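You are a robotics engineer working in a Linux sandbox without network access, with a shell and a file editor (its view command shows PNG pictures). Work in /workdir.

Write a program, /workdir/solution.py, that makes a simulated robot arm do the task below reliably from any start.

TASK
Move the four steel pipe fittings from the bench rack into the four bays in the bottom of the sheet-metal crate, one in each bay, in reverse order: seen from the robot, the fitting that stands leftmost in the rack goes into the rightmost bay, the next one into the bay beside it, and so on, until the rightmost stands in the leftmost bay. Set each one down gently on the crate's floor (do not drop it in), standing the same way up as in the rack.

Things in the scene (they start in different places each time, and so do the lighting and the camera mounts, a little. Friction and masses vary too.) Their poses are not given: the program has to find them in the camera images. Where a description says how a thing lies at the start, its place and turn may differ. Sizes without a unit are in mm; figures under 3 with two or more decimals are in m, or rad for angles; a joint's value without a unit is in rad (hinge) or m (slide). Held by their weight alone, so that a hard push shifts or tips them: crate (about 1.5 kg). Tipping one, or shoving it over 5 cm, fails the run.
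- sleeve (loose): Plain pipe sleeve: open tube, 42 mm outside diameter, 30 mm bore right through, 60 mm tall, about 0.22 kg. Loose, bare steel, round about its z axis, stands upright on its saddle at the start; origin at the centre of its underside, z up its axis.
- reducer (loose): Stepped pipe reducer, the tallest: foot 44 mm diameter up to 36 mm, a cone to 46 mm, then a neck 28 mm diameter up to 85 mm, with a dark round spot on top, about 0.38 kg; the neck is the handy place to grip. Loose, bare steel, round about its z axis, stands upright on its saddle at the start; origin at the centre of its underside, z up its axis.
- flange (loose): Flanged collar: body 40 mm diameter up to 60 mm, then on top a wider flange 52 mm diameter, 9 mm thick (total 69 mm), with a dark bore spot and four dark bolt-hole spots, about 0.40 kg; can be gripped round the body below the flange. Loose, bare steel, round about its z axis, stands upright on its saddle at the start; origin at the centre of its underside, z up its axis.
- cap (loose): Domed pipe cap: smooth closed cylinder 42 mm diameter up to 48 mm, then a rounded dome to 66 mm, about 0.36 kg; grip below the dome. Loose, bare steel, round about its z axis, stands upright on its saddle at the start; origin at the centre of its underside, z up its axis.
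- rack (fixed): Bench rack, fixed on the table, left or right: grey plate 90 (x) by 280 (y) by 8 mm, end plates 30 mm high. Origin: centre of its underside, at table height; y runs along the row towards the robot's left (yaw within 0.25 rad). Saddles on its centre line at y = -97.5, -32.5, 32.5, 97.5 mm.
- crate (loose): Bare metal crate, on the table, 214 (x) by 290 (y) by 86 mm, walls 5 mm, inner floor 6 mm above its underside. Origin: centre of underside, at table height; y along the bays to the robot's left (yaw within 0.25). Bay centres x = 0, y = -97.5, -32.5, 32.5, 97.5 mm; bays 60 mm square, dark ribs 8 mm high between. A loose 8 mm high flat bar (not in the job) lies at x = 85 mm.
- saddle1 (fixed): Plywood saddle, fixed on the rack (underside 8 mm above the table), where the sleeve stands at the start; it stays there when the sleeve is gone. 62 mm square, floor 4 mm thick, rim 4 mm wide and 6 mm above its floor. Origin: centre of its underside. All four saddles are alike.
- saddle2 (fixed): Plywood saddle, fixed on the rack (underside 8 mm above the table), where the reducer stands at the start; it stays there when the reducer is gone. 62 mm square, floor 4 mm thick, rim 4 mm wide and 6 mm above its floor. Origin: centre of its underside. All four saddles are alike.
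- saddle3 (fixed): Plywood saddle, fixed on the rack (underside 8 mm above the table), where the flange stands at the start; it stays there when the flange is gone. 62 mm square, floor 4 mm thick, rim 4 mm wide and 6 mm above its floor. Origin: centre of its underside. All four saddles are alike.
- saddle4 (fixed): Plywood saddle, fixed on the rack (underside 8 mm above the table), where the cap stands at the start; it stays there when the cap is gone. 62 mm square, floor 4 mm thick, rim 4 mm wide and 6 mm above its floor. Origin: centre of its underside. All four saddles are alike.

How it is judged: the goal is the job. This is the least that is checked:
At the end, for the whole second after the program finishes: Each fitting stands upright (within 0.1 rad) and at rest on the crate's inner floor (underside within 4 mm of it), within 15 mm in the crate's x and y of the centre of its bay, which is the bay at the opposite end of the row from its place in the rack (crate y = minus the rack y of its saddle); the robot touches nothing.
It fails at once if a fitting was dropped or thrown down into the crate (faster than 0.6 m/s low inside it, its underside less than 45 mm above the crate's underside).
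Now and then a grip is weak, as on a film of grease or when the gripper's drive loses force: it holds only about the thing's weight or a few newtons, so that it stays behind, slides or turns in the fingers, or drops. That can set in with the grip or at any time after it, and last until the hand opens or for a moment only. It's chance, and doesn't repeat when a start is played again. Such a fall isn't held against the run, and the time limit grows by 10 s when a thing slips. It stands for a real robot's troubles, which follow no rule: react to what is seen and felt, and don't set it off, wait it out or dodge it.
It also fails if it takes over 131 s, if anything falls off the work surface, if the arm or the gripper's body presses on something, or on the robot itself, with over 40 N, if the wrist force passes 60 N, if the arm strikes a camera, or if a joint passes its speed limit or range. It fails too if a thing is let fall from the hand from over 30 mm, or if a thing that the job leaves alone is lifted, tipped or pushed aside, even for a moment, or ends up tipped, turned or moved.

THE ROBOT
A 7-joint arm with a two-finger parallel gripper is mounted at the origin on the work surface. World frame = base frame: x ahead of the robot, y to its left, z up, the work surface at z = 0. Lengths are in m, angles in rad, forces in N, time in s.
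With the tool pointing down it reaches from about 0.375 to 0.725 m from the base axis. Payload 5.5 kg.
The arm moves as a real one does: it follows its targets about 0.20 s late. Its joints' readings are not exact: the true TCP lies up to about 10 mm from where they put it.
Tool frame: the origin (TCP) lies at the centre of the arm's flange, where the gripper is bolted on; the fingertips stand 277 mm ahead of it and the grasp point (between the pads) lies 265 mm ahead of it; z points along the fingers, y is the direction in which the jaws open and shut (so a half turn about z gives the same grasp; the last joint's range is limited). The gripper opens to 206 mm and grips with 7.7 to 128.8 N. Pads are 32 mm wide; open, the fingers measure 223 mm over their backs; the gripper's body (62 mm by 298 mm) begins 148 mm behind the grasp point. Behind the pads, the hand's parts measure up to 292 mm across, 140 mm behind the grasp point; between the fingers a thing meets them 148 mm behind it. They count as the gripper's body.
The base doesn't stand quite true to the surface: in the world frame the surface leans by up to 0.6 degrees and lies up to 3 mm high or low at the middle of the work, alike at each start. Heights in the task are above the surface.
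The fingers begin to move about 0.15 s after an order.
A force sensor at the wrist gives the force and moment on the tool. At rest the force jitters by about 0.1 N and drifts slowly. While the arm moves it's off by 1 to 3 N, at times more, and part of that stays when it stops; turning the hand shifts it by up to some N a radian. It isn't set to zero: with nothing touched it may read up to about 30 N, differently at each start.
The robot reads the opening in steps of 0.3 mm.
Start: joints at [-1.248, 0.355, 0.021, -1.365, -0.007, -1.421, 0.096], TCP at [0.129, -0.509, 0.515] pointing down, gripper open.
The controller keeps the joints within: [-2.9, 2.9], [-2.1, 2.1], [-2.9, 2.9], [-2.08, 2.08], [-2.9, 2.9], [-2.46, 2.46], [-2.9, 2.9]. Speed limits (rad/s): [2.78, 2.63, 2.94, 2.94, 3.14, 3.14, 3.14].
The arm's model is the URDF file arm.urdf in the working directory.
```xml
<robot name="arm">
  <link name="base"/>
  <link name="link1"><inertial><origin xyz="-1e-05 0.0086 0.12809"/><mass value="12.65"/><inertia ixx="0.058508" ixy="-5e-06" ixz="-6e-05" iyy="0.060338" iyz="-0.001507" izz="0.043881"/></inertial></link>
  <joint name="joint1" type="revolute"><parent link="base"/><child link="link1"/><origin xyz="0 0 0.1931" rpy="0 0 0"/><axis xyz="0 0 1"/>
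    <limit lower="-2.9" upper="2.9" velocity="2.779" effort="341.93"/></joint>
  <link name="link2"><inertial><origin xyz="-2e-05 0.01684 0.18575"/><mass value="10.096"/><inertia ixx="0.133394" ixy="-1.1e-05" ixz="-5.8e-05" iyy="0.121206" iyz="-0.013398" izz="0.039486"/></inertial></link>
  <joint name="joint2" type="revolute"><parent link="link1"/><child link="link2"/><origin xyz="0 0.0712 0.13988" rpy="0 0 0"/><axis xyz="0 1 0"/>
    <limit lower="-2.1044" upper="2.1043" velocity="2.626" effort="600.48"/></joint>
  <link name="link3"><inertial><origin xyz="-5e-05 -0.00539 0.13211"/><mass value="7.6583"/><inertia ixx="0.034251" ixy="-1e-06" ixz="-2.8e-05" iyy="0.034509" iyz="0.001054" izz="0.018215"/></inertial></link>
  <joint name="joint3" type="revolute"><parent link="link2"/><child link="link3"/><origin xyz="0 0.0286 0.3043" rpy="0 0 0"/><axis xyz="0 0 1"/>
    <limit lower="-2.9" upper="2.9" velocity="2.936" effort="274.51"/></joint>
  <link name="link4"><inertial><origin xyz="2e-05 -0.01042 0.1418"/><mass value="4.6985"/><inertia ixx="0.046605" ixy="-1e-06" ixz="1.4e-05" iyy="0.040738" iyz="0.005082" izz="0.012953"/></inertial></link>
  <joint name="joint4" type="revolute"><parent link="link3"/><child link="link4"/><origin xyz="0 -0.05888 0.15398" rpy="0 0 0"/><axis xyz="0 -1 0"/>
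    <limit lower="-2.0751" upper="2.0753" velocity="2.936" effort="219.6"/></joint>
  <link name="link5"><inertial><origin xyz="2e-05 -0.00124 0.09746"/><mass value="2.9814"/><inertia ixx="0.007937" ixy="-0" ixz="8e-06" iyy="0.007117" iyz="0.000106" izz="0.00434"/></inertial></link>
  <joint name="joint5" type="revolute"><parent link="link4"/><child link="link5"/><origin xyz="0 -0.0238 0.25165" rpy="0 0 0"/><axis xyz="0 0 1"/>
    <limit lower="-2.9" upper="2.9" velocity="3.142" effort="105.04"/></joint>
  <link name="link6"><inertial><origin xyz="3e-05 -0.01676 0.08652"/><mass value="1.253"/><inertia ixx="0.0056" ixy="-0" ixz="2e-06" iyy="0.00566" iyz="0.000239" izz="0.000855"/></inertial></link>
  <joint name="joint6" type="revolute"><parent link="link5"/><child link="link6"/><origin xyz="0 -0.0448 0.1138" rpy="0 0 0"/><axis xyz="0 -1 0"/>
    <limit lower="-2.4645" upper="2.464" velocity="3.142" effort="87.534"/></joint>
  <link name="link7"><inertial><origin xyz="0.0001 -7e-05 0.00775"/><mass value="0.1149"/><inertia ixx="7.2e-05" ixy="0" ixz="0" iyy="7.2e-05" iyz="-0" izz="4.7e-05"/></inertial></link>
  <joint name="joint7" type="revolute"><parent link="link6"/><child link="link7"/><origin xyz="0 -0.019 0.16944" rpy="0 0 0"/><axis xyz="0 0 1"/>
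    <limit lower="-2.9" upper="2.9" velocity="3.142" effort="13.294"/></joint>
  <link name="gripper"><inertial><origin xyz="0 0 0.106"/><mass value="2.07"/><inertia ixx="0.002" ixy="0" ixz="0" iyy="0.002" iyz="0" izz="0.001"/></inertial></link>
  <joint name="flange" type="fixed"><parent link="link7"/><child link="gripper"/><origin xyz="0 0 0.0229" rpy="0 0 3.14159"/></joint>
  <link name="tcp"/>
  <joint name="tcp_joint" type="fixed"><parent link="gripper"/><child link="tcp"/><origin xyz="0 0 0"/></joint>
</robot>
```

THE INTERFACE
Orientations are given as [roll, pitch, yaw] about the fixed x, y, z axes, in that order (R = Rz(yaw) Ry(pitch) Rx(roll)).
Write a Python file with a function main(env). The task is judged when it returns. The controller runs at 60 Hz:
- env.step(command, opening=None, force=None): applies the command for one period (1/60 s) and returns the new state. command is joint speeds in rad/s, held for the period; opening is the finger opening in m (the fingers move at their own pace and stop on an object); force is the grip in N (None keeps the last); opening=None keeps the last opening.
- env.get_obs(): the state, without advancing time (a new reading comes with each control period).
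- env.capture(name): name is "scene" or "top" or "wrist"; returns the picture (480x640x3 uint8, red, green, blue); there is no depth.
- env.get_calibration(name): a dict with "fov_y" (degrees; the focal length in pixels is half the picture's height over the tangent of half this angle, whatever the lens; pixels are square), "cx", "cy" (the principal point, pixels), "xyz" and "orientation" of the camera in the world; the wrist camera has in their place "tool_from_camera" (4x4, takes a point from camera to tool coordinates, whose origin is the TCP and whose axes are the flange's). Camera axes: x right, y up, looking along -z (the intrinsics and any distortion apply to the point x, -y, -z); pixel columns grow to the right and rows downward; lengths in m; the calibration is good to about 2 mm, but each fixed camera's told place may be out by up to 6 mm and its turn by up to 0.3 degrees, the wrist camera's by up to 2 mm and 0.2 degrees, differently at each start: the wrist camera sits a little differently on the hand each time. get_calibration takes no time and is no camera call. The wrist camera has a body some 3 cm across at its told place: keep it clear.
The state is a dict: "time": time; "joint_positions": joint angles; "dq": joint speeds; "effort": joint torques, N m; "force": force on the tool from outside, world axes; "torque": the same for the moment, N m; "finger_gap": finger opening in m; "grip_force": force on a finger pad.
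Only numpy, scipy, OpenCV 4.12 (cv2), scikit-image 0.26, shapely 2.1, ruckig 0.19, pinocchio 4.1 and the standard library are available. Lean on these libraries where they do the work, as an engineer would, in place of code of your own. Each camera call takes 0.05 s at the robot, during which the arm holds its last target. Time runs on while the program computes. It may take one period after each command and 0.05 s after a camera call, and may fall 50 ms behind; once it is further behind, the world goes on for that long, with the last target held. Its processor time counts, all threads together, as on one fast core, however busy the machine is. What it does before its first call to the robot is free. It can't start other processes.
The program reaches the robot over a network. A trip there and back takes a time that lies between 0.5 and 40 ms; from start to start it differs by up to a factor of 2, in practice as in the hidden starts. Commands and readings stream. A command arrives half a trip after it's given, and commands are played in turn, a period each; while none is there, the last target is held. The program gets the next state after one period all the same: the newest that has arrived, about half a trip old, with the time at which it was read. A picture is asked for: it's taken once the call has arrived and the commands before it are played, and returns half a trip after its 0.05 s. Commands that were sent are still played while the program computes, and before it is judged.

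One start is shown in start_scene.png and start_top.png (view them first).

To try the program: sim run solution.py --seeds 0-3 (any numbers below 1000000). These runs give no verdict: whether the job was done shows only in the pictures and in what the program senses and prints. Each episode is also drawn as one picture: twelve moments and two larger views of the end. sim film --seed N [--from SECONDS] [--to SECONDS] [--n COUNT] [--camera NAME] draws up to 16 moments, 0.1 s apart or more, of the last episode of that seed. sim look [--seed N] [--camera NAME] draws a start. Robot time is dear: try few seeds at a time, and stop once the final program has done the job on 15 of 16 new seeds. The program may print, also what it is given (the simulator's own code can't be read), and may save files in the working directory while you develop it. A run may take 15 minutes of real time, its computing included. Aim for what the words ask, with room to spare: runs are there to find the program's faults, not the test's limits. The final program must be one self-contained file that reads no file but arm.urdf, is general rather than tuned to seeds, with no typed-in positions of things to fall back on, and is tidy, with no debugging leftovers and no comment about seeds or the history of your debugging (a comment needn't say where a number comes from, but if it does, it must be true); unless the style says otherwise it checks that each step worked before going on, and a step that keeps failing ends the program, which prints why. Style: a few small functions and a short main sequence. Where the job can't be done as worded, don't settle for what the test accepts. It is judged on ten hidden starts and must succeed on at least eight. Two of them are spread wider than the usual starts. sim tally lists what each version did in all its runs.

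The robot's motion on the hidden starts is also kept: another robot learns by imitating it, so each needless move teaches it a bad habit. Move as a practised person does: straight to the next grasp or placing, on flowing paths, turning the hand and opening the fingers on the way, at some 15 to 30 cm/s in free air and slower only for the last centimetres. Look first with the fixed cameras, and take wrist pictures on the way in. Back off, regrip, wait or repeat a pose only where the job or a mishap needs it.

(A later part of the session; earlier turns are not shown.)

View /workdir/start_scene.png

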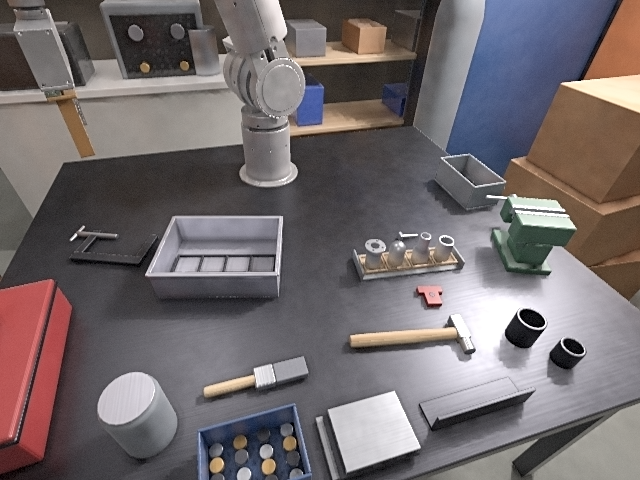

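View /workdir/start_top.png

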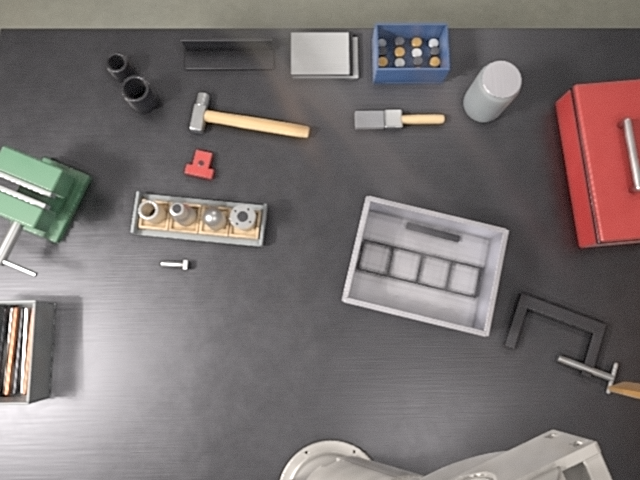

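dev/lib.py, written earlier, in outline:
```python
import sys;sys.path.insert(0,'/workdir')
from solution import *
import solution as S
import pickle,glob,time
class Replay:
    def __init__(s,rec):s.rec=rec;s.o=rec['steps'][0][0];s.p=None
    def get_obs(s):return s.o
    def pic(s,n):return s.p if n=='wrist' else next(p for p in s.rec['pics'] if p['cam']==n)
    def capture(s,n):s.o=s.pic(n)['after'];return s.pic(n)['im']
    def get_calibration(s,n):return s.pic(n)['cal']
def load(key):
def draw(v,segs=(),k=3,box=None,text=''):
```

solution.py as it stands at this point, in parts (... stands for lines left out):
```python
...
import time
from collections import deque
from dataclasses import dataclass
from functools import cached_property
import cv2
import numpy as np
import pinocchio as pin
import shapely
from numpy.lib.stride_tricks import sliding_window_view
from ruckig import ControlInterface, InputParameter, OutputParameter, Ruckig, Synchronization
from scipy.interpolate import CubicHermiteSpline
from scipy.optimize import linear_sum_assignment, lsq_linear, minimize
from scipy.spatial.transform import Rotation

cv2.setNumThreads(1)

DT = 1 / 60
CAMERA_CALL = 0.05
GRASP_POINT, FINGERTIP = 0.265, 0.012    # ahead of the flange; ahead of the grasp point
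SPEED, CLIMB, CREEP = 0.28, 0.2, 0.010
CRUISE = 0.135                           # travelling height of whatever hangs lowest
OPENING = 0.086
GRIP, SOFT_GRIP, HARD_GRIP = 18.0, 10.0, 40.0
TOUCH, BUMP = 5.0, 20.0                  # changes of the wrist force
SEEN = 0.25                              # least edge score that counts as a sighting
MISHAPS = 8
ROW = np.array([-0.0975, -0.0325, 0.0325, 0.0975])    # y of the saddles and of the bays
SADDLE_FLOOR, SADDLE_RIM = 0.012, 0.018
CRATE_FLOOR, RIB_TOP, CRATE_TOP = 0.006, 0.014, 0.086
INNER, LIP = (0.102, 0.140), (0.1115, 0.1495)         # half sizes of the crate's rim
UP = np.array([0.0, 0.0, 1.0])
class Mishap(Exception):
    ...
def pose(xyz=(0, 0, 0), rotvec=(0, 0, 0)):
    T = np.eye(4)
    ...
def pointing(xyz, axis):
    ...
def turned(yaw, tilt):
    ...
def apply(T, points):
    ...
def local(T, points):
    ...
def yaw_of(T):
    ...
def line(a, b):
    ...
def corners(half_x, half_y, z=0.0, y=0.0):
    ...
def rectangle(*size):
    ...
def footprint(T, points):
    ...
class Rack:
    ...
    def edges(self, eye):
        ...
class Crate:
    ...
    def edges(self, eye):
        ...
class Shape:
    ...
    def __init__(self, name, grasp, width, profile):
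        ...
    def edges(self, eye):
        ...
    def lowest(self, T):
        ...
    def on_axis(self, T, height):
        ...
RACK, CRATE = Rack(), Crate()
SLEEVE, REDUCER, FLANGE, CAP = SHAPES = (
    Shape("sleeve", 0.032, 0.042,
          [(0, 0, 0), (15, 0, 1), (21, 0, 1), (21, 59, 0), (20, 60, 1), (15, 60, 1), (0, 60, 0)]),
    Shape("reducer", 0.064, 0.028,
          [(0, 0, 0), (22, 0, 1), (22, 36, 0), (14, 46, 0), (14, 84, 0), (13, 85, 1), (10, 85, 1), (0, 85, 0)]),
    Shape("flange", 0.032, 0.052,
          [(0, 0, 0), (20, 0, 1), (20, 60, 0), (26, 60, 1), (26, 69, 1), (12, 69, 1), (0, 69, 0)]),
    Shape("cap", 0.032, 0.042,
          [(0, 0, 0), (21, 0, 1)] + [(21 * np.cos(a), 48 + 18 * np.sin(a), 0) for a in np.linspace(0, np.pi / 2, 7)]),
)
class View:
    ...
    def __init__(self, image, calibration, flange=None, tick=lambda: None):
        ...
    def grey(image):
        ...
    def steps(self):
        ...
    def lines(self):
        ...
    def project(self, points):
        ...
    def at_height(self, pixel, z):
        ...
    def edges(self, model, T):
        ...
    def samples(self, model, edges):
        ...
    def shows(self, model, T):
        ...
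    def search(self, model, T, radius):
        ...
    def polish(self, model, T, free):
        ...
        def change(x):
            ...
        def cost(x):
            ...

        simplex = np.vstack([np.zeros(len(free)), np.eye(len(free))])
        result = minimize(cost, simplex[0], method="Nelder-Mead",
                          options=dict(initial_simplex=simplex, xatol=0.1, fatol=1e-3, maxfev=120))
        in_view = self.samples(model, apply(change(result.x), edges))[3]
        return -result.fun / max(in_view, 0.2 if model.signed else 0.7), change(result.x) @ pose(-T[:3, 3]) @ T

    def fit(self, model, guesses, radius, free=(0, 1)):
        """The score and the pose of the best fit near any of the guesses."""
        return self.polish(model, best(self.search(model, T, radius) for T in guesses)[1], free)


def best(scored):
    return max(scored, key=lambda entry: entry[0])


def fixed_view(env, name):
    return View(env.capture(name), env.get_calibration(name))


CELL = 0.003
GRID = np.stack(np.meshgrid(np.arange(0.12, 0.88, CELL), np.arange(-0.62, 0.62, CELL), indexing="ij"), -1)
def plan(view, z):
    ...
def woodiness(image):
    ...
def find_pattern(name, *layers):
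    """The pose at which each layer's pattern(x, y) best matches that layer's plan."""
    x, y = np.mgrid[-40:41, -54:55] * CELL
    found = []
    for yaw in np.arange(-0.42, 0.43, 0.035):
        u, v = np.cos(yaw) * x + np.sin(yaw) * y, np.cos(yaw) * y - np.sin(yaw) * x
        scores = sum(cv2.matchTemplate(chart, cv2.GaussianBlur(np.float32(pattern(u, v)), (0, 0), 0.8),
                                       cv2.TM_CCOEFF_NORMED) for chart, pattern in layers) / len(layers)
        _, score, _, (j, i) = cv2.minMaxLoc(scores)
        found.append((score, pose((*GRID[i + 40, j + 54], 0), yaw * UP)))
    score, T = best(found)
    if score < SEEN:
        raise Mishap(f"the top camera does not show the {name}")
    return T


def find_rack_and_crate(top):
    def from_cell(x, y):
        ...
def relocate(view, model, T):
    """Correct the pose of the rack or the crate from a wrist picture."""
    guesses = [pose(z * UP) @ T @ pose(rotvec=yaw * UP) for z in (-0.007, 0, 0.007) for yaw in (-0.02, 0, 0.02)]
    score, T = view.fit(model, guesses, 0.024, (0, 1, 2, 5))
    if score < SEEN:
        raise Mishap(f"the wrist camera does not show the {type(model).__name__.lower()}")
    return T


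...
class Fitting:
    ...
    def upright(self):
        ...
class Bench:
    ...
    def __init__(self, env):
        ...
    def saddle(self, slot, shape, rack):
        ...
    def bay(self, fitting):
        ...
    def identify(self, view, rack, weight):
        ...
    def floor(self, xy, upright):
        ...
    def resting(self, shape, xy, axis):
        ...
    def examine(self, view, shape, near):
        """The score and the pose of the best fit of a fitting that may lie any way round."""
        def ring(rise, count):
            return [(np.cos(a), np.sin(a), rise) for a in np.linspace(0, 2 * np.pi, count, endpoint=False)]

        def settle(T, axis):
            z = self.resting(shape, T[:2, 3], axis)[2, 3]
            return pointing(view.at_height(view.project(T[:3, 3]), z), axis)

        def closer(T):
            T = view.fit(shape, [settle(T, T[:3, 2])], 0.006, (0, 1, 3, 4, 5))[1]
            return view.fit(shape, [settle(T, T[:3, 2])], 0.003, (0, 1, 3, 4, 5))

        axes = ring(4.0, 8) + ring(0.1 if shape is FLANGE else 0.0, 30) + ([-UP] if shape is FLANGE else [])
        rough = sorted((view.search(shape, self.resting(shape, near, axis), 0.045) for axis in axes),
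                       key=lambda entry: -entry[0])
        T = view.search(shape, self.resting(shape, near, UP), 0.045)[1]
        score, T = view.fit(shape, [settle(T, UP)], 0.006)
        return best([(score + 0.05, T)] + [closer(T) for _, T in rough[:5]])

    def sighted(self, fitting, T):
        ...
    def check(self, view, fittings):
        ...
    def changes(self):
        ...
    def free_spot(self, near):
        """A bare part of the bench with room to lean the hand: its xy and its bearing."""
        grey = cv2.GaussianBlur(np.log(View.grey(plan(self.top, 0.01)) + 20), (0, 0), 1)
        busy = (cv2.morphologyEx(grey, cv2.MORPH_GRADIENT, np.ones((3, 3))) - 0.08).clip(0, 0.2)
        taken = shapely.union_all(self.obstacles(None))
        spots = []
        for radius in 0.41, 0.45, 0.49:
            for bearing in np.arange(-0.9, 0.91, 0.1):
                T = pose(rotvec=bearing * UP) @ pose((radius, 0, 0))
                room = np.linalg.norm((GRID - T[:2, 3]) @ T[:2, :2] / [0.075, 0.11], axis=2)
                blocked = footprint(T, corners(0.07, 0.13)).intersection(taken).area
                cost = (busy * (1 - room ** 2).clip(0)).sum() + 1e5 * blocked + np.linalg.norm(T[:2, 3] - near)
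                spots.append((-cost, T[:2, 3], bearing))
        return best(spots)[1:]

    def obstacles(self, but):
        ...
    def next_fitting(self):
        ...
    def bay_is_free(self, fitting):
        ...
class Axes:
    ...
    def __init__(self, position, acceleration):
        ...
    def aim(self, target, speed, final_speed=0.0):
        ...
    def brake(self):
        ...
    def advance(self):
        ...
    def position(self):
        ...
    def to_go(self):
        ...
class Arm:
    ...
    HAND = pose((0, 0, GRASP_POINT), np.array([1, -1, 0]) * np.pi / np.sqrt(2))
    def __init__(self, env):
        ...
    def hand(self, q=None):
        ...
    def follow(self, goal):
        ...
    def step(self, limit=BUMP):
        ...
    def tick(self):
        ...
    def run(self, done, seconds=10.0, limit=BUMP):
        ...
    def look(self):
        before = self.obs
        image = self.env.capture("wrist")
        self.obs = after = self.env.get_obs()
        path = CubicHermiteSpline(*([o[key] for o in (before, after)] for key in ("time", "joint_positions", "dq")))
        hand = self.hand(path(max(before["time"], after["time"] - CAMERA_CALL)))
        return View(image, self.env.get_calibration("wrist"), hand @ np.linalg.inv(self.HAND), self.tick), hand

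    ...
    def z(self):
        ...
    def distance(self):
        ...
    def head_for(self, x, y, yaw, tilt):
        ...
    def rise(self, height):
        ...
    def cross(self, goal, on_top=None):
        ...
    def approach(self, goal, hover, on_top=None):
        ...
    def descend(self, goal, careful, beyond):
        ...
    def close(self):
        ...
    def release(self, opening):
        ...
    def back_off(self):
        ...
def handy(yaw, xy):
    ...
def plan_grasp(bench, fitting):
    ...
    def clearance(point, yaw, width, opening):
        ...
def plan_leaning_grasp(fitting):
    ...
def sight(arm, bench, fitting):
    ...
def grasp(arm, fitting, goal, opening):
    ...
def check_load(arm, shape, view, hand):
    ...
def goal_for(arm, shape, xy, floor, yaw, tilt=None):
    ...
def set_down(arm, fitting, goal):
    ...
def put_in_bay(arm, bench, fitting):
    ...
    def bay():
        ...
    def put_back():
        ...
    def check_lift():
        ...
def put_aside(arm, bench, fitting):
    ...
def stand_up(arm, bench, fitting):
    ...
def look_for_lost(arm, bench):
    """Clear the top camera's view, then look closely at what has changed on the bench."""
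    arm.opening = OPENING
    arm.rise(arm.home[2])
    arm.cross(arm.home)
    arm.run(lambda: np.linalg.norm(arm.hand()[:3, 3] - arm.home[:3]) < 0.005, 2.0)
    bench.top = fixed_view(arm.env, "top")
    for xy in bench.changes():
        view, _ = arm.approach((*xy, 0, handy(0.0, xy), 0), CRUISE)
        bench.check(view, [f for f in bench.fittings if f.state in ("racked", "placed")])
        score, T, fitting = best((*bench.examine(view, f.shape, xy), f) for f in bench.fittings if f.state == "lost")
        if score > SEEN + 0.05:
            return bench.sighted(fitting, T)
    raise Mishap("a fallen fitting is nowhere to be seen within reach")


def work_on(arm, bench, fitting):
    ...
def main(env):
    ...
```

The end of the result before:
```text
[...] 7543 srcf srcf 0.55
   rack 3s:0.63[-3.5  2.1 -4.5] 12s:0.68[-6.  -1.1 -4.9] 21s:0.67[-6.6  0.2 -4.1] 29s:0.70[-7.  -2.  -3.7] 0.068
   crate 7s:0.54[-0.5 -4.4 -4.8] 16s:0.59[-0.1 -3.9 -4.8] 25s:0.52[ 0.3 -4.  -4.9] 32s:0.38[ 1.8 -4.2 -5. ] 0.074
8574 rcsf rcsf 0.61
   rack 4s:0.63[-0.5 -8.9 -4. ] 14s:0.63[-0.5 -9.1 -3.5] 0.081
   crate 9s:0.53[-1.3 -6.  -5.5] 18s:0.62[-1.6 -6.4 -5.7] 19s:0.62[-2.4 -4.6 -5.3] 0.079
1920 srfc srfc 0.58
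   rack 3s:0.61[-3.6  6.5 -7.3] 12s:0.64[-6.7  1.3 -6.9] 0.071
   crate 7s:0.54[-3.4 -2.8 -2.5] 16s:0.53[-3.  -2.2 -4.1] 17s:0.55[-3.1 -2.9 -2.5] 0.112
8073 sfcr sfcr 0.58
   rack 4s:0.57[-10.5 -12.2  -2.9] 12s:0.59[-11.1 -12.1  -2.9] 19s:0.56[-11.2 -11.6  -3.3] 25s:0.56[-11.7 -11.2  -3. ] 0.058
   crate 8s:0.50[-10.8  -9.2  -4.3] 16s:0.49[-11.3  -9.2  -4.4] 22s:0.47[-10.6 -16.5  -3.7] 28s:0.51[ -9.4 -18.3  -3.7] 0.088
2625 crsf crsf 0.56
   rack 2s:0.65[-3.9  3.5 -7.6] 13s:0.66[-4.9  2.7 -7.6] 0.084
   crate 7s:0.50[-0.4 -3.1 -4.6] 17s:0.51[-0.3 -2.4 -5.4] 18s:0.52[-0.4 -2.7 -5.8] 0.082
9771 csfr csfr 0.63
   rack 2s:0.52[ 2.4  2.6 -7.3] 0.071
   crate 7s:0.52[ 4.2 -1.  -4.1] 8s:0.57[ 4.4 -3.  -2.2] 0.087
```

```bash
cd /workdir; python3 - <<'E'
s=open('solution.py').read()
s=s.replace("CAMERA_CALL = 0.05\n","PICTURE_AGE = 0.06                       # against the reading that comes with it\n").replace('path(max(before["time"], after["time"] - CAMERA_CALL))','path(after["time"] - PICTURE_AGE)')
open('solution.py','w').write(s)
E
cat > dev/t15.py <<'E'
from lib import *
np.set_printoptions(precision=2,suppress=True,linewidth=200)
rec,a,V=load(2233);b=Bench(a.env);v=V[4];T0=b.crate
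for z in(-.007,0,.007):
  for y in(-.04,-.02,0,.02):
    s,T=v.search(CRATE,pose(z*UP)@T0@pose(rotvec=y*UP),.024);s2,T=v.polish(CRATE,T,(0,1,2,5));print(z,y,round(s,3),round(s2,3),(T-T0)[:3,3]*1e3,round(yaw_of(T)-yaw_of(T0),3))
Mx={k:[] for k in 'srfce'};Cx={k:[] for k in 'srfc'};H={k:[] for k in 'srfc'}
for key,tr in TRUTH.items():
    rec,a,V=load(key);b=Bench(a.env);W=[v for v in V if v.cam=='wrist'];order=[f.slot for f in b.fittings]
    for i,v in enumerate(W):
        n=i//4
        if n>3 or (key in(6292,9771) and i>2) or (key in(8574,1920,2625) and i>6):continue
        if i%4==0:
            R=relocate(v,RACK,b.rack)
            for j,slot in enumerate(order):
                if v.shows(FLANGE,b.saddle(slot,FLANGE,R)):Mx[tr[slot] if j>=n else 'e'].append([v.fit(s,[b.saddle(slot,s,R)],.005)[0] for s in SHAPES])
        if i%4==2:
            C=relocate(v,CRATE,b.crate);s=KIND[tr[order[n]]]
            for j,slot in enumerate(order):
                if j>n and v.shows(FLANGE,C@pose((0,-ROW[slot],.04))):Mx['e'].append([v.fit(s,[C@pose((0,-ROW[slot],.006+s.half))],.008)[0] for s in SHAPES])
            if v.gap>.025:
                h=pose((0,0,s.half-(.064 if s is REDUCER else .032)));sc,T=v.fit(s,[v.hand@h],.004)
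                slips=[v.hand @ pose((0, 0, 0.015 - slide), (turn, 0, 0)) @ pose(-0.015 * UP) @ h for slide in np.arange(0, 0.045, 0.008) for turn in (0, 0.15, -0.15, 0.3, -0.3, 0.5, -0.5)]
                t=time.time();s2=v.fit(s,slips,.007)[0];H[s.name[0]].append((sc,s2,*local(v.hand,T[:3,3])[:2]*1e3,time.time()-t))
        if i%4==3:
            for j,slot in enumerate(order[:n+1]):
                s=KIND[tr[slot]];T=C@pose((0,-ROW[slot],.006+s.half))
                if v.shows(s,T):Cx[tr[slot]].append(v.fit(s,[T],.008)[0])
for k,m in Mx.items():m=np.array(m);print(k,len(m),'min',m.min(0),'mean',m.mean(0),'max',m.max(0))
print('sleeve-cap on sleeve',np.sort(np.array(Mx['s'])@[1,0,0,-1]),'on cap',np.sort(np.array(Mx['c'])@[1,0,0,-1]))
for k,m in Cx.items():print('placed',k,np.sort(m))
for k,m in H.items():print('held',k,'\n',np.array(m).T)
E
python3 dev/t15.py
```

```text
-0.007 -0.04 0.2 0.397 [  3.29 -11.69  -6.39] -0.025
-0.007 -0.02 0.24 0.398 [  3.27 -11.72  -6.33] -0.025
-0.007 0 0.181 0.398 [  3.37 -11.7   -6.25] -0.025
-0.007 0.02 0.135 0.372 [ -0.16 -10.43   2.24] -0.022
0 -0.04 0.198 0.398 [  3.28 -11.68  -6.39] -0.024
0 -0.02 0.253 0.398 [  3.27 -11.69  -6.3 ] -0.024
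0 0 0.188 0.398 [  3.29 -11.71  -6.25] -0.025
0 0.02 0.158 0.397 [  3.29 -11.61  -6.32] -0.024
0.007 -0.04 0.21 0.372 [ -0.15 -10.45   2.36] -0.021
0.007 -0.02 0.255 0.372 [ -0.18 -10.33   2.36] -0.021
0.007 0 0.173 0.372 [ -0.19 -10.37   2.32] -0.021
0.007 0.02 0.144 0.398 [  3.25 -11.72  -6.19] -0.024
Traceback (most recent call last):
  File "/workdir/dev/t15.py", line 18, in <module>
    C=relocate(v,CRATE,b.crate);s=KIND[tr[order[n]]]
  File "/workdir/solution.py", line 338, in relocate
    raise Mishap(f"the wrist camera does not show the {type(model).__name__.lower()}")
solution.Mishap: the wrist camera does not show the crate
```

```bash
cd /workdir; python3 - <<'E'
s=open('solution.py').read()
s=s.replace('''    def fit(self, model, guesses, radius, free=(0, 1)):
        """The score and the pose of the best fit near any of the guesses."""
        return self.polish(model, best(self.search(model, T, radius) for T in guesses)[1], free)
''','''    def fit(self, model, guesses, radius, free=(0, 1), tries=1):
        """The score and the pose of the best fit near any of the guesses."""
        rough = ranked(self.search(model, T, radius) for T in guesses)
        return ranked(self.polish(model, T, free) for _, T in rough[:tries])[0]
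''').replace('''def best(scored):
    return max(scored, key=lambda entry: entry[0])
''','''def ranked(scored):
    return sorted(scored, key=lambda entry: -entry[0])
''').replace("best(found)","ranked(found)[0]").replace("0.024, (0, 1, 2, 5))","0.024, (0, 1, 2, 5), tries=3)")
s=s.replace('''sorted((view.search(shape, self.resting(shape, near, axis), 0.045) for axis in axes),
                       key=lambda entry: -entry[0])''','''ranked(view.search(shape, self.resting(shape, near, axis), 0.045) for axis in axes)''')
s=s.replace("best([(score + 0.05, T)] + [closer(T) for _, T in rough[:5]])","ranked([(score + 0.05, T)] + [closer(T) for _, T in rough[:5]])[0]")
s=s.replace("best(spots)[1:]","ranked(spots)[0][1:]").replace('''best((*bench.examine(view, f.shape, xy), f) for f in bench.fittings if f.state == "lost")''','''ranked((*bench.examine(view, f.shape, xy), f) for f in bench.fittings if f.state == "lost")[0]''')
open('solution.py','w').write(s)
s=open('dev/t15.py').read()
a=s.index('rec,a,V=load(2233)');b=s.index('Mx={')
s=s[:a]+s[b:]
s=s.replace("            C=relocate(v,CRATE,b.crate);s=","            try:C=relocate(v,CRATE,b.crate)\n            except Mishap:print('nocrate',key,v.t,local(b.crate,v.hand[:3,3]))\n            s=")
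open('dev/t15.py','w').write(s)
E
python3 dev/t15.py
```

```text
nocrate 1450 31.2917 [ 0.02 -0.17  0.17]
s 13 min [0.49 0.34 0.24 0.47] mean [0.6  0.44 0.39 0.55] max [0.69 0.57 0.53 0.65]
r 11 min [0.3  0.52 0.26 0.41] mean [0.42 0.62 0.4  0.53] max [0.59 0.72 0.55 0.63]
f 9 min [0.27 0.3  0.46 0.32] mean [0.3  0.38 0.57 0.38] max [0.35 0.43 0.74 0.45]
c 10 min [0.3  0.33 0.28 0.37] mean [0.39 0.39 0.36 0.48] max [0.42 0.45 0.42 0.59]
e 46 min [0.07 0.11 0.14 0.18] mean [0.26 0.22 0.31 0.34] max [0.46 0.33 0.39 0.46]
sleeve-cap on sleeve [-0.08  0.01  0.02  0.04  0.06  0.06  0.06  0.06  0.07  0.07  0.09  0.12  0.14] on cap [-0.18 -0.15 -0.12 -0.11 -0.1  -0.08 -0.07 -0.07 -0.06  0.01]
placed s [0.53 0.59 0.61 0.65 0.66 0.72]
placed r [0.2  0.22 0.45 0.53 0.54 0.55]
placed f [0.4  0.46 0.51 0.53 0.56 0.57 0.58 0.62]
placed c [0.24 0.25 0.38 0.4  0.42 0.43 0.49 0.56 0.58]
held s 
 [[ 0.44  0.5   0.43  0.43  0.53]
 [ 0.44  0.5   0.42  0.52  0.53]
 [ 1.45 -0.45 -0.38 -1.13 -0.48]
 [-0.41  1.12 -0.62  0.7  -3.98]
 [ 0.09  0.11  0.07  0.05  0.06]]
held r 
 [[ 0.36  0.5   0.26  0.44]
 [ 0.4   0.56  0.33  0.44]
 [ 0.96 -0.43 -3.53 -1.43]
 [ 3.05  1.2  -0.9  -1.46]
 [ 0.1   0.12  0.07  0.07]]
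held f 
 [[ 0.42  0.51  0.48  0.51  0.36]
 [ 0.42  0.56  0.5   0.61  0.45]
 [ 0.2   0.   -1.05  0.2  -1.67]
 [ 1.78  0.    2.67 -2.1  -3.84]
 [ 0.09  0.1   0.07  0.06  0.06]]
held c 
 [[ 0.49  0.3   0.32  0.42  0.51]
 [ 0.56  0.43  0.5   0.51  0.52]
 [ 1.17 -2.28 -3.1  -1.52  0.34]
 [-0.57  3.92 -0.06 -3.33  5.12]
 [ 0.07  0.09  0.04  0.05  0.06]]
```

```bash
cd /workdir; cat > dev/t16.py <<'E'
from lib import *
np.set_printoptions(precision=2,suppress=True,linewidth=220)
def meas(v,s,T):
    E=v.edges(s,T);at,ex,ins,frac=v.samples(s,E);w=np.linalg.norm(ex,axis=1)*ins;w/=w.sum();d=ex/np.linalg.norm(ex,axis=1,keepdims=True)
    f=cv2.remap(v.lines,at[None],None,cv2.INTER_LINEAR)[0];m=np.linalg.norm(f,axis=1)+1e-6;c=(f*d).sum(1)/m
    o=np.argsort(m*c);cw=np.cumsum(w[o]);low=(w[o]*(m*c)[o])[cw<.5].sum()*2
    ang=np.arctan2(d[:,1],d[:,0]);b=((ang+np.pi/8)//(np.pi/4)).astype(int)%8;bins=np.sort([(w*m*c)[b==k].sum()/w[b==k].sum() for k in range(8) if w[b==k].sum()>.02])
    return [w@(m*c),w@(m*c.clip(0)**6),w@((c>.85)&(m>.25)),low,bins[:3].mean(),w@(m*(c>.85))-w@(m*(c<.5))]
P={k:[] for k in 'srfc'};A={k:[] for k in 'srfc'};X={};bad=[];H=[]
for key,tr in TRUTH.items():
    rec,a,V=load(key);b=Bench(a.env);W=[v for v in V if v.cam=='wrist'];order=[f.slot for f in b.fittings]
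    for i,v in enumerate(W):
        n=i//4
        if n>3 or (key in(6292,9771) and i>2) or (key in(8574,1920,2625) and i>6):continue
        def add(T0,r,present):
            for s in SHAPES:
                T=T0@pose((0,0,s.half))
                if not v.shows(s,T):continue
                T=v.fit(s,[T],r)[1];m=meas(v,s,T)
                if present is None:A[s.name[0]].append(m)
                elif present==s.name[0]:
                    if key==7543 and s is REDUCER and r>.006:continue
                    P[present].append(m)
                    if m[0]<.4:bad.append(draw(v,[v.edges(s,T)],box=tuple(np.r_[v.project(T[:3,3])-50,v.project(T[:3,3])+50].astype(int)),text=f'{key} {m[0]:.2f}'))
                X.setdefault((present,s.name[0]),[]).append(m)
        if i%4==0:
            R=relocate(v,RACK,b.rack)
            for j,slot in enumerate(order):add(R@pose((0,ROW[slot],.012)),.005,tr[slot] if j>=n else None)
        if i%4==2:
            try:C=relocate(v,CRATE,b.crate)
            except Mishap:continue
            for j,slot in enumerate(order):
                if j>n:add(C@pose((0,-ROW[slot],.006)),.008,None)
            s=KIND[tr[order[n]]]
            if v.gap>.025:
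                h=pose((0,0,s.half-(.064 if s is REDUCER else .032)));G=lambda sl,tu:[v.hand @ pose((0, 0, 0.015 - slide), (turn, 0, 0)) @ pose(-0.015 * UP) @ h for slide in sl for turn in tu]
                r=[v.fit(s,g,.007,tries=2) for g in(G([0],[0]),G([.016,.024,.032,.04],[0]),G([0,.008,.016,.024,.032],[.25,-.25,.4,-.4]))]
                print(key,s.name,np.array([x[0] for x in r]),np.array([meas(v,s,x[1])[1] for x in r]),local(v.hand,r[0][1][:3,3])[:2]*1e3)
        if i%4==3:
            for j,slot in enumerate(order[:n+1]):add(C@pose((0,-ROW[slot],.006)),.008,tr[slot])
for k in P:
    p,q=np.array(P[k]),np.array(A[k]);print(k,len(p),'present min',p.min(0),'p10',np.percentile(p,10,0),'mean',p.mean(0),'\n     absent max ',q.max(0),'p90',np.percentile(q,90,0),'mean',q.mean(0))
for j in(0,1,4,5):
    print(j);print(np.array([[np.mean(X[p,s],0)[j] for s in 'srfc'] for p in 'srfc']))
sheet(bad,6)
E
python3 dev/t16.py
```

View /workdir/a.png

```text
2233 flange [0.42 0.34 0.41] [0.33 0.29 0.34] [0.2  1.78]
2233 cap [0.49 0.42 0.42] [0.39 0.33 0.33] [ 1.17 -0.57]
2233 sleeve [0.44 0.38 0.36] [0.34 0.28 0.25] [ 1.45 -0.41]
2233 reducer [0.36 0.36 0.37] [0.31 0.27 0.29] [0.96 3.05]
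1450 cap [0.36 0.28 0.35] [0.27 0.23 0.23] [-0.17  5.89]
1450 flange [0.51 0.45 0.55] [0.43 0.36 0.46] [0. 0.]
1450 reducer [0.5  0.45 0.49] [0.44 0.36 0.4 ] [-0.43  1.2 ]
7543 sleeve [0.43 0.4  0.44] [0.35 0.3  0.35] [-0.38 -0.62]
7543 reducer [0.28 0.27 0.32] [0.18 0.18 0.22] [-6.44  0.63]
7543 cap [0.43 0.29 0.39] [0.35 0.17 0.21] [-0.58  6.01]
7543 flange [0.48 0.42 0.44] [0.41 0.32 0.33] [-1.05  2.67]
8574 flange [0.51 0.41 0.56] [0.4  0.3  0.44] [ 0.2 -2.1]
1920 sleeve [0.43 0.52 0.48] [0.35 0.39 0.4 ] [-1.13  0.7 ]
8073 reducer [0.44 0.38 0.34] [0.34 0.28 0.26] [-1.43 -1.46]
8073 cap [0.42 0.43 0.48] [0.32 0.29 0.34] [-1.52 -3.33]
8073 flange [0.36 0.37 0.44] [0.27 0.3  0.32] [-1.67 -3.84]
8073 sleeve [0.53 0.42 0.49] [0.42 0.34 0.35] [-0.48 -3.98]
2625 cap [0.52 0.38 0.43] [0.39 0.26 0.31] [0.35 5.07]
s 19 present min [0.49 0.37 0.56 0.17 0.37 0.33] p10 [0.52 0.41 0.63 0.25 0.42 0.41] mean [0.61 0.49 0.72 0.38 0.52 0.51] 
     absent max  [0.46 0.44 0.57 0.09 0.42 0.41] p90 [0.31 0.2  0.36 0.05 0.19 0.15] mean [ 0.26  0.18  0.3  -0.    0.12  0.08]
r 16 present min [ 0.2   0.12  0.28 -0.02  0.1  -0.02] p10 [0.49 0.4  0.63 0.21 0.38 0.35] mean [0.57 0.47 0.7  0.34 0.49 0.45] 
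     absent max  [0.32 0.2  0.35 0.05 0.2  0.09] p90 [0.29 0.17 0.3  0.02 0.18 0.04] mean [ 0.22  0.15  0.25 -0.04  0.11  0.  ]
f 17 present min [0.4  0.36 0.53 0.06 0.27 0.29] p10 [0.46 0.37 0.57 0.16 0.34 0.32] mean [0.55 0.46 0.7  0.3  0.46 0.46] 
     absent max  [0.39 0.25 0.5  0.14 0.28 0.21] p90 [0.38 0.24 0.41 0.1  0.24 0.19] mean [0.31 0.2  0.33 0.02 0.15 0.1 ]
c 19 present min [0.24 0.16 0.37 0.04 0.1  0.11] p10 [0.34 0.24 0.41 0.06 0.16 0.13] mean [0.45 0.33 0.55 0.21 0.3  0.28] 
     absent max  [0.46 0.42 0.55 0.2  0.31 0.35] p90 [0.42 0.28 0.5  0.17 0.22 0.24] mean [0.34 0.23 0.4  0.08 0.14 0.15]
0
[[0.61 0.43 0.38 0.56]
 [0.37 0.57 0.35 0.47]
 [0.28 0.33 0.55 0.36]
 [0.34 0.33 0.31 0.45]]
1
[[0.49 0.31 0.24 0.42]
 [0.26 0.47 0.25 0.35]
 [0.18 0.25 0.46 0.24]
 [0.24 0.22 0.2  0.33]]
4
[[0.52 0.34 0.24 0.45]
 [0.26 0.49 0.2  0.3 ]
 [0.16 0.23 0.46 0.18]
 [0.23 0.24 0.17 0.3 ]]
5
[[0.51 0.24 0.12 0.43]
 [0.17 0.45 0.14 0.31]
 [0.07 0.19 0.46 0.17]
 [0.15 0.12 0.07 0.28]]
```

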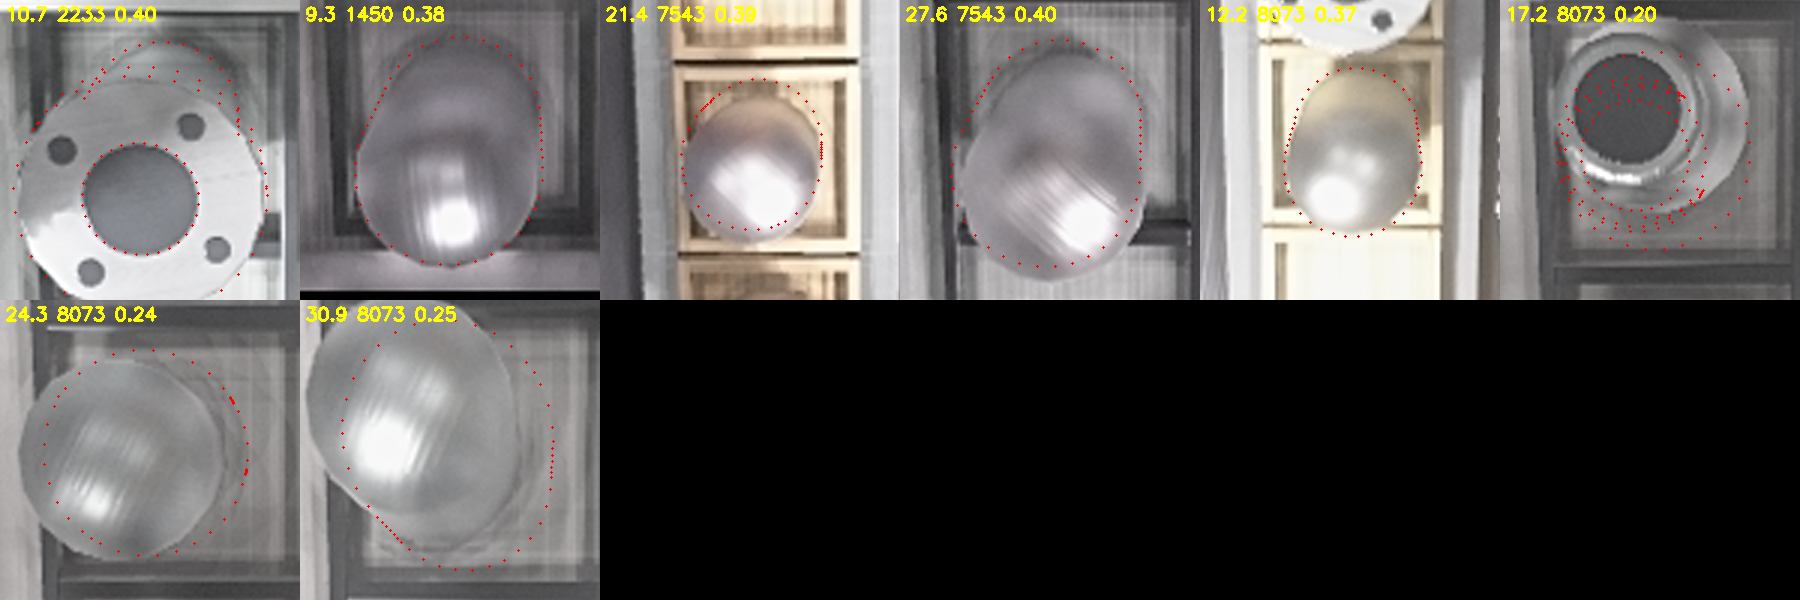

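```bash
cd /workdir; cat > dev/t17.py <<'E'
from lib import *
np.set_printoptions(precision=2,suppress=True,linewidth=220)
orig=Shape.edges
def crown(self,eye):
    e=orig(self,eye)
    return e[e[:,:,2].mean(1)>0] if eye[2]>1.5*np.hypot(*eye[:2]) else e
for mode in(orig,crown):
  Shape.edges=mode
  for key,tr in TRUTH.items():
    rec,a,V=load(key);b=Bench(a.env);W=[v for v in V if v.cam=='wrist'];order=[f.slot for f in b.fittings]
    for n in range(len(W)//4):
        v0,v1,v2=W[4*n:4*n+3];s=KIND[tr[order[n]]]
        if v2.gap<.025:continue
        if mode is orig and s is not CAP:continue
        R=relocate(v0,RACK,b.rack);sad=b.saddle(order[n],s,R);s0,T0=v0.fit(s,[sad],.005);s1,T1=v1.fit(s,[T0],.005);h=np.linalg.inv(v1.hand)@T1
        s2,T2=v2.fit(s,[v2.hand@h],.005)
        print(key,s.name[0],np.array([s0,s1,s2]),local(sad,T0[:3,3])[:2]*1e3,local(v1.hand,T0[:3,3])[:2]*1e3,h[:2,3]*1e3,local(v2.hand,T2[:3,3])[:2]*1e3,np.array([v2.search(s,v2.hand@pose(-d*UP)@h,.001)[0] for d in np.arange(0,.045,.006)]))
  print()
E
python3 dev/t17.py; sed -i 's/^P={k/orig=Shape.edges\ndef crown(self,eye):\n    e=orig(self,eye)\n    return e[e[:,:,2].mean(1)>0] if eye[2]>1.5*np.hypot(*eye[:2]) else e\nShape.edges=crown\nP={k/; s/if j>n:add/if j>n+1 or (j>n and order[0]==0):add/; s/if key==7543 and/if key==8073 and r>.006 and i>6 or key==7543 and/' dev/t16.py; python3 dev/t16.py | tail -28
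```

```text
2233 c [0.55 0.46 0.49] [ 0.72 -2.38] [-2.16 -2.62] [ 1.21 -0.04] [ 1.07 -0.6 ] [0.49 0.56 0.39 0.28 0.31 0.25 0.24 0.17]
1450 c [0.46 0.33 0.45] [ 1.44 -5.41] [-2.08  0.78] [-1.81  6.42] [0.01 7.35] [0.41 0.38 0.23 0.15 0.11 0.13 0.14 0.12]
7543 c [0.39 0.36 0.43] [ 2.79 -5.92] [-1.54  2.77] [-0.32  6.02] [-1.78  5.81] [0.39 0.53 0.32 0.26 0.18 0.18 0.16 0.15]
8073 c [0.37 0.29 0.42] [-1.55 -1.51] [-2.45 -2.55] [ 0.74 -3.23] [-1.62 -3.27] [0.41 0.33 0.27 0.24 0.2  0.21 0.21 0.26]
2625 c [0.46 0.35 0.52] [ 0.52 -3.75] [-2.55 -0.7 ] [-0.68  0.42] [0.31 4.76] [0.31 0.26 0.15 0.19 0.23 0.23 0.19 0.18]

2233 f [0.54 0.44 0.46] [3.09 3.73] [ 0.35 -0.3 ] [1.6  2.38] [1.03 2.38] [0.39 0.38 0.22 0.12 0.14 0.21 0.29 0.23]
2233 c [0.56 0.34 0.45] [-0.21 -9.19] [-3.1  -9.43] [-2.47 -5.43] [ 0.28 -1.98] [0.36 0.25 0.24 0.19 0.16 0.13 0.11 0.11]
2233 s [0.52 0.5  0.47] [ 1.32 -2.27] [-2.02 -3.09] [ 1.37 -0.  ] [ 1.52 -0.1 ] [0.45 0.4  0.28 0.18 0.16 0.07 0.07 0.07]
2233 r [0.28 0.56 0.47] [ 1.23 -3.08] [7.25 3.2 ] [1.48 5.13] [0.87 4.46] [0.48 0.5  0.42 0.28 0.18 0.09 0.1  0.08]
1450 c [0.57 0.37 0.38] [ 1.68 -4.69] [-1.85  1.5 ] [-1.51  6.11] [0.79 6.7 ] [0.41 0.31 0.22 0.09 0.08 0.09 0.16 0.15]
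1450 f [0.67 0.6  0.55] [-0.28  3.14] [-1.29  1.61] [-0.24 -0.04] [-0.09  0.21] [0.49 0.45 0.21 0.19 0.13 0.14 0.18 0.1 ]
1450 r [0.75 0.64 0.6 ] [1.37 1.92] [-1.51  1.27] [-0.4  1.1] [-0.4   1.19] [0.63 0.57 0.44 0.33 0.15 0.09 0.04 0.02]
1450 s [0.68 0.61 0.52] [1.33 3.08] [-1.39  1.61] [-0.4  1.2] [-0.47  1.19] [0.54 0.42 0.43 0.34 0.25 0.17 0.08 0.01]
7543 s [0.74 0.62 0.48] [-1.36  1.34] [-2.76 -1.88] [-1.11 -1.14] [-0.68 -1.16] [0.48 0.38 0.34 0.24 0.12 0.07 0.03 0.03]
7543 r [0.75 0.63 0.33] [ 1.9 -1.1] [-1.01  2.46] [-1.05  2.21] [-3.72  2.38] [0.21 0.24 0.21 0.2  0.17 0.14 0.11 0.11]
7543 c [0.57 0.24 0.48] [-4.58  1.99] [-8.91 10.68] [-4.06  8.99] [-1.31  4.43] [0.27 0.26 0.28 0.4  0.46 0.36 0.14 0.04]
7543 f [0.77 0.54 0.46] [1.17 0.32] [-1.03  2.48] [-0.74  2.74] [-0.9   2.89] [0.4  0.41 0.24 0.15 0.09 0.17 0.21 0.19]
8574 f [0.61 0.57 0.54] [ 1.48 -0.45] [ 0.03 -1.36] [ 0.34 -1.37] [ 0.36 -1.14] [0.49 0.51 0.37 0.26 0.16 0.16 0.18 0.2 ]
1920 s [0.73 0.56 0.46] [ 0.21 -1.05] [-2.77 -0.96] [ 0.18 -0.72] [-0.98  0.9 ] [0.45 0.48 0.48 0.35 0.22 0.16 0.13 0.02]
8073 r [0.69 0.54 0.49] [0.84 1.41] [-0.12 -1.06] [-1.17 -1.74] [-1.36 -1.3 ] [0.5  0.41 0.39 0.28 0.18 0.15 0.12 0.1 ]
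8073 c [0.48 0.45 0.43] [-0.49 -2.9 ] [-1.39 -3.94] [ 0.05 -3.77] [-0.05 -3.45] [0.47 0.35 0.19 0.14 0.09 0.15 0.24 0.21]
8073 f [0.47 0.46 0.39] [-1.16 -0.77] [-1.21 -2.  ] [-0.65 -3.2 ] [-1.88 -3.56] [0.37 0.39 0.31 0.15 0.15 0.2  0.21 0.21]
8073 s [0.55 0.42 0.51] [2.73 0.19] [ 0.25 -4.63] [-0.27 -4.53] [-0.8  -5.24] [0.53 0.51 0.34 0.33 0.19 0.17 0.13 0.07]
2625 c [0.57 0.43 0.51] [ 0.38 -0.81] [-2.68  2.24] [1.49 2.85] [2.28 3.71] [0.53 0.39 0.18 0.07 0.11 0.17 0.17 0.11]

s 18 present min [0.54 0.4  0.59 0.27 0.45 0.4 ] p10 [0.58 0.45 0.68 0.33 0.47 0.47] mean [0.66 0.53 0.76 0.47 0.57 0.56] 
     absent max  [0.53 0.53 0.68 0.22 0.48 0.52] p90 [0.32 0.21 0.36 0.07 0.2  0.14] mean [0.28 0.18 0.31 0.02 0.15 0.08]
r 14 present min [0.6  0.51 0.71 0.36 0.5  0.49] p10 [0.62 0.52 0.75 0.4  0.51 0.52] mean [0.69 0.59 0.81 0.52 0.6  0.61] 
     absent max  [0.33 0.21 0.34 0.05 0.2  0.09] p90 [0.28 0.17 0.31 0.01 0.17 0.07] mean [ 0.23  0.15  0.24 -0.04  0.11  0.  ]
f 15 present min [0.44 0.38 0.58 0.11 0.31 0.33] p10 [0.49 0.4  0.6  0.2  0.34 0.37] mean [0.6  0.5  0.75 0.37 0.48 0.52] 
     absent max  [0.41 0.28 0.51 0.17 0.28 0.24] p90 [0.39 0.25 0.44 0.12 0.25 0.2 ] mean [0.33 0.21 0.33 0.05 0.16 0.12]
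c 16 present min [0.47 0.28 0.45 0.2  0.22 0.19] p10 [0.49 0.31 0.48 0.23 0.27 0.21] mean [0.58 0.43 0.69 0.36 0.42 0.43] 
     absent max  [0.83 0.78 1.   0.72 0.79 0.85] p90 [0.47 0.32 0.53 0.23 0.31 0.28] mean [0.42 0.27 0.44 0.16 0.22 0.18]
0
[[0.66 0.49 0.38 0.7 ]
 [0.38 0.69 0.37 0.53]
 [0.29 0.39 0.6  0.42]
 [0.35 0.36 0.31 0.58]]
1
[[0.53 0.37 0.24 0.55]
 [0.25 0.59 0.27 0.36]
 [0.19 0.31 0.5  0.28]
 [0.25 0.24 0.19 0.43]]
4
[[0.57 0.4  0.24 0.58]
 [0.26 0.6  0.21 0.33]
 [0.15 0.28 0.48 0.15]
 [0.24 0.24 0.17 0.42]]
5
[[0.56 0.34 0.12 0.62]
 [0.14 0.61 0.16 0.34]
 [0.1  0.3  0.52 0.26]
 [0.16 0.16 0.06 0.43]]
Traceback (most recent call last):
  File "/workdir/dev/t16.py", line 50, in <module>
    sheet(bad,6)
    ~~~~~^^^^^^^
  File "/workdir/dev/lib.py", line 28, in sheet
    ims=list(ims)+[ims[0]*0]*(-len(ims)%n)
                   ~~~^^^
IndexError: list index out of range
```

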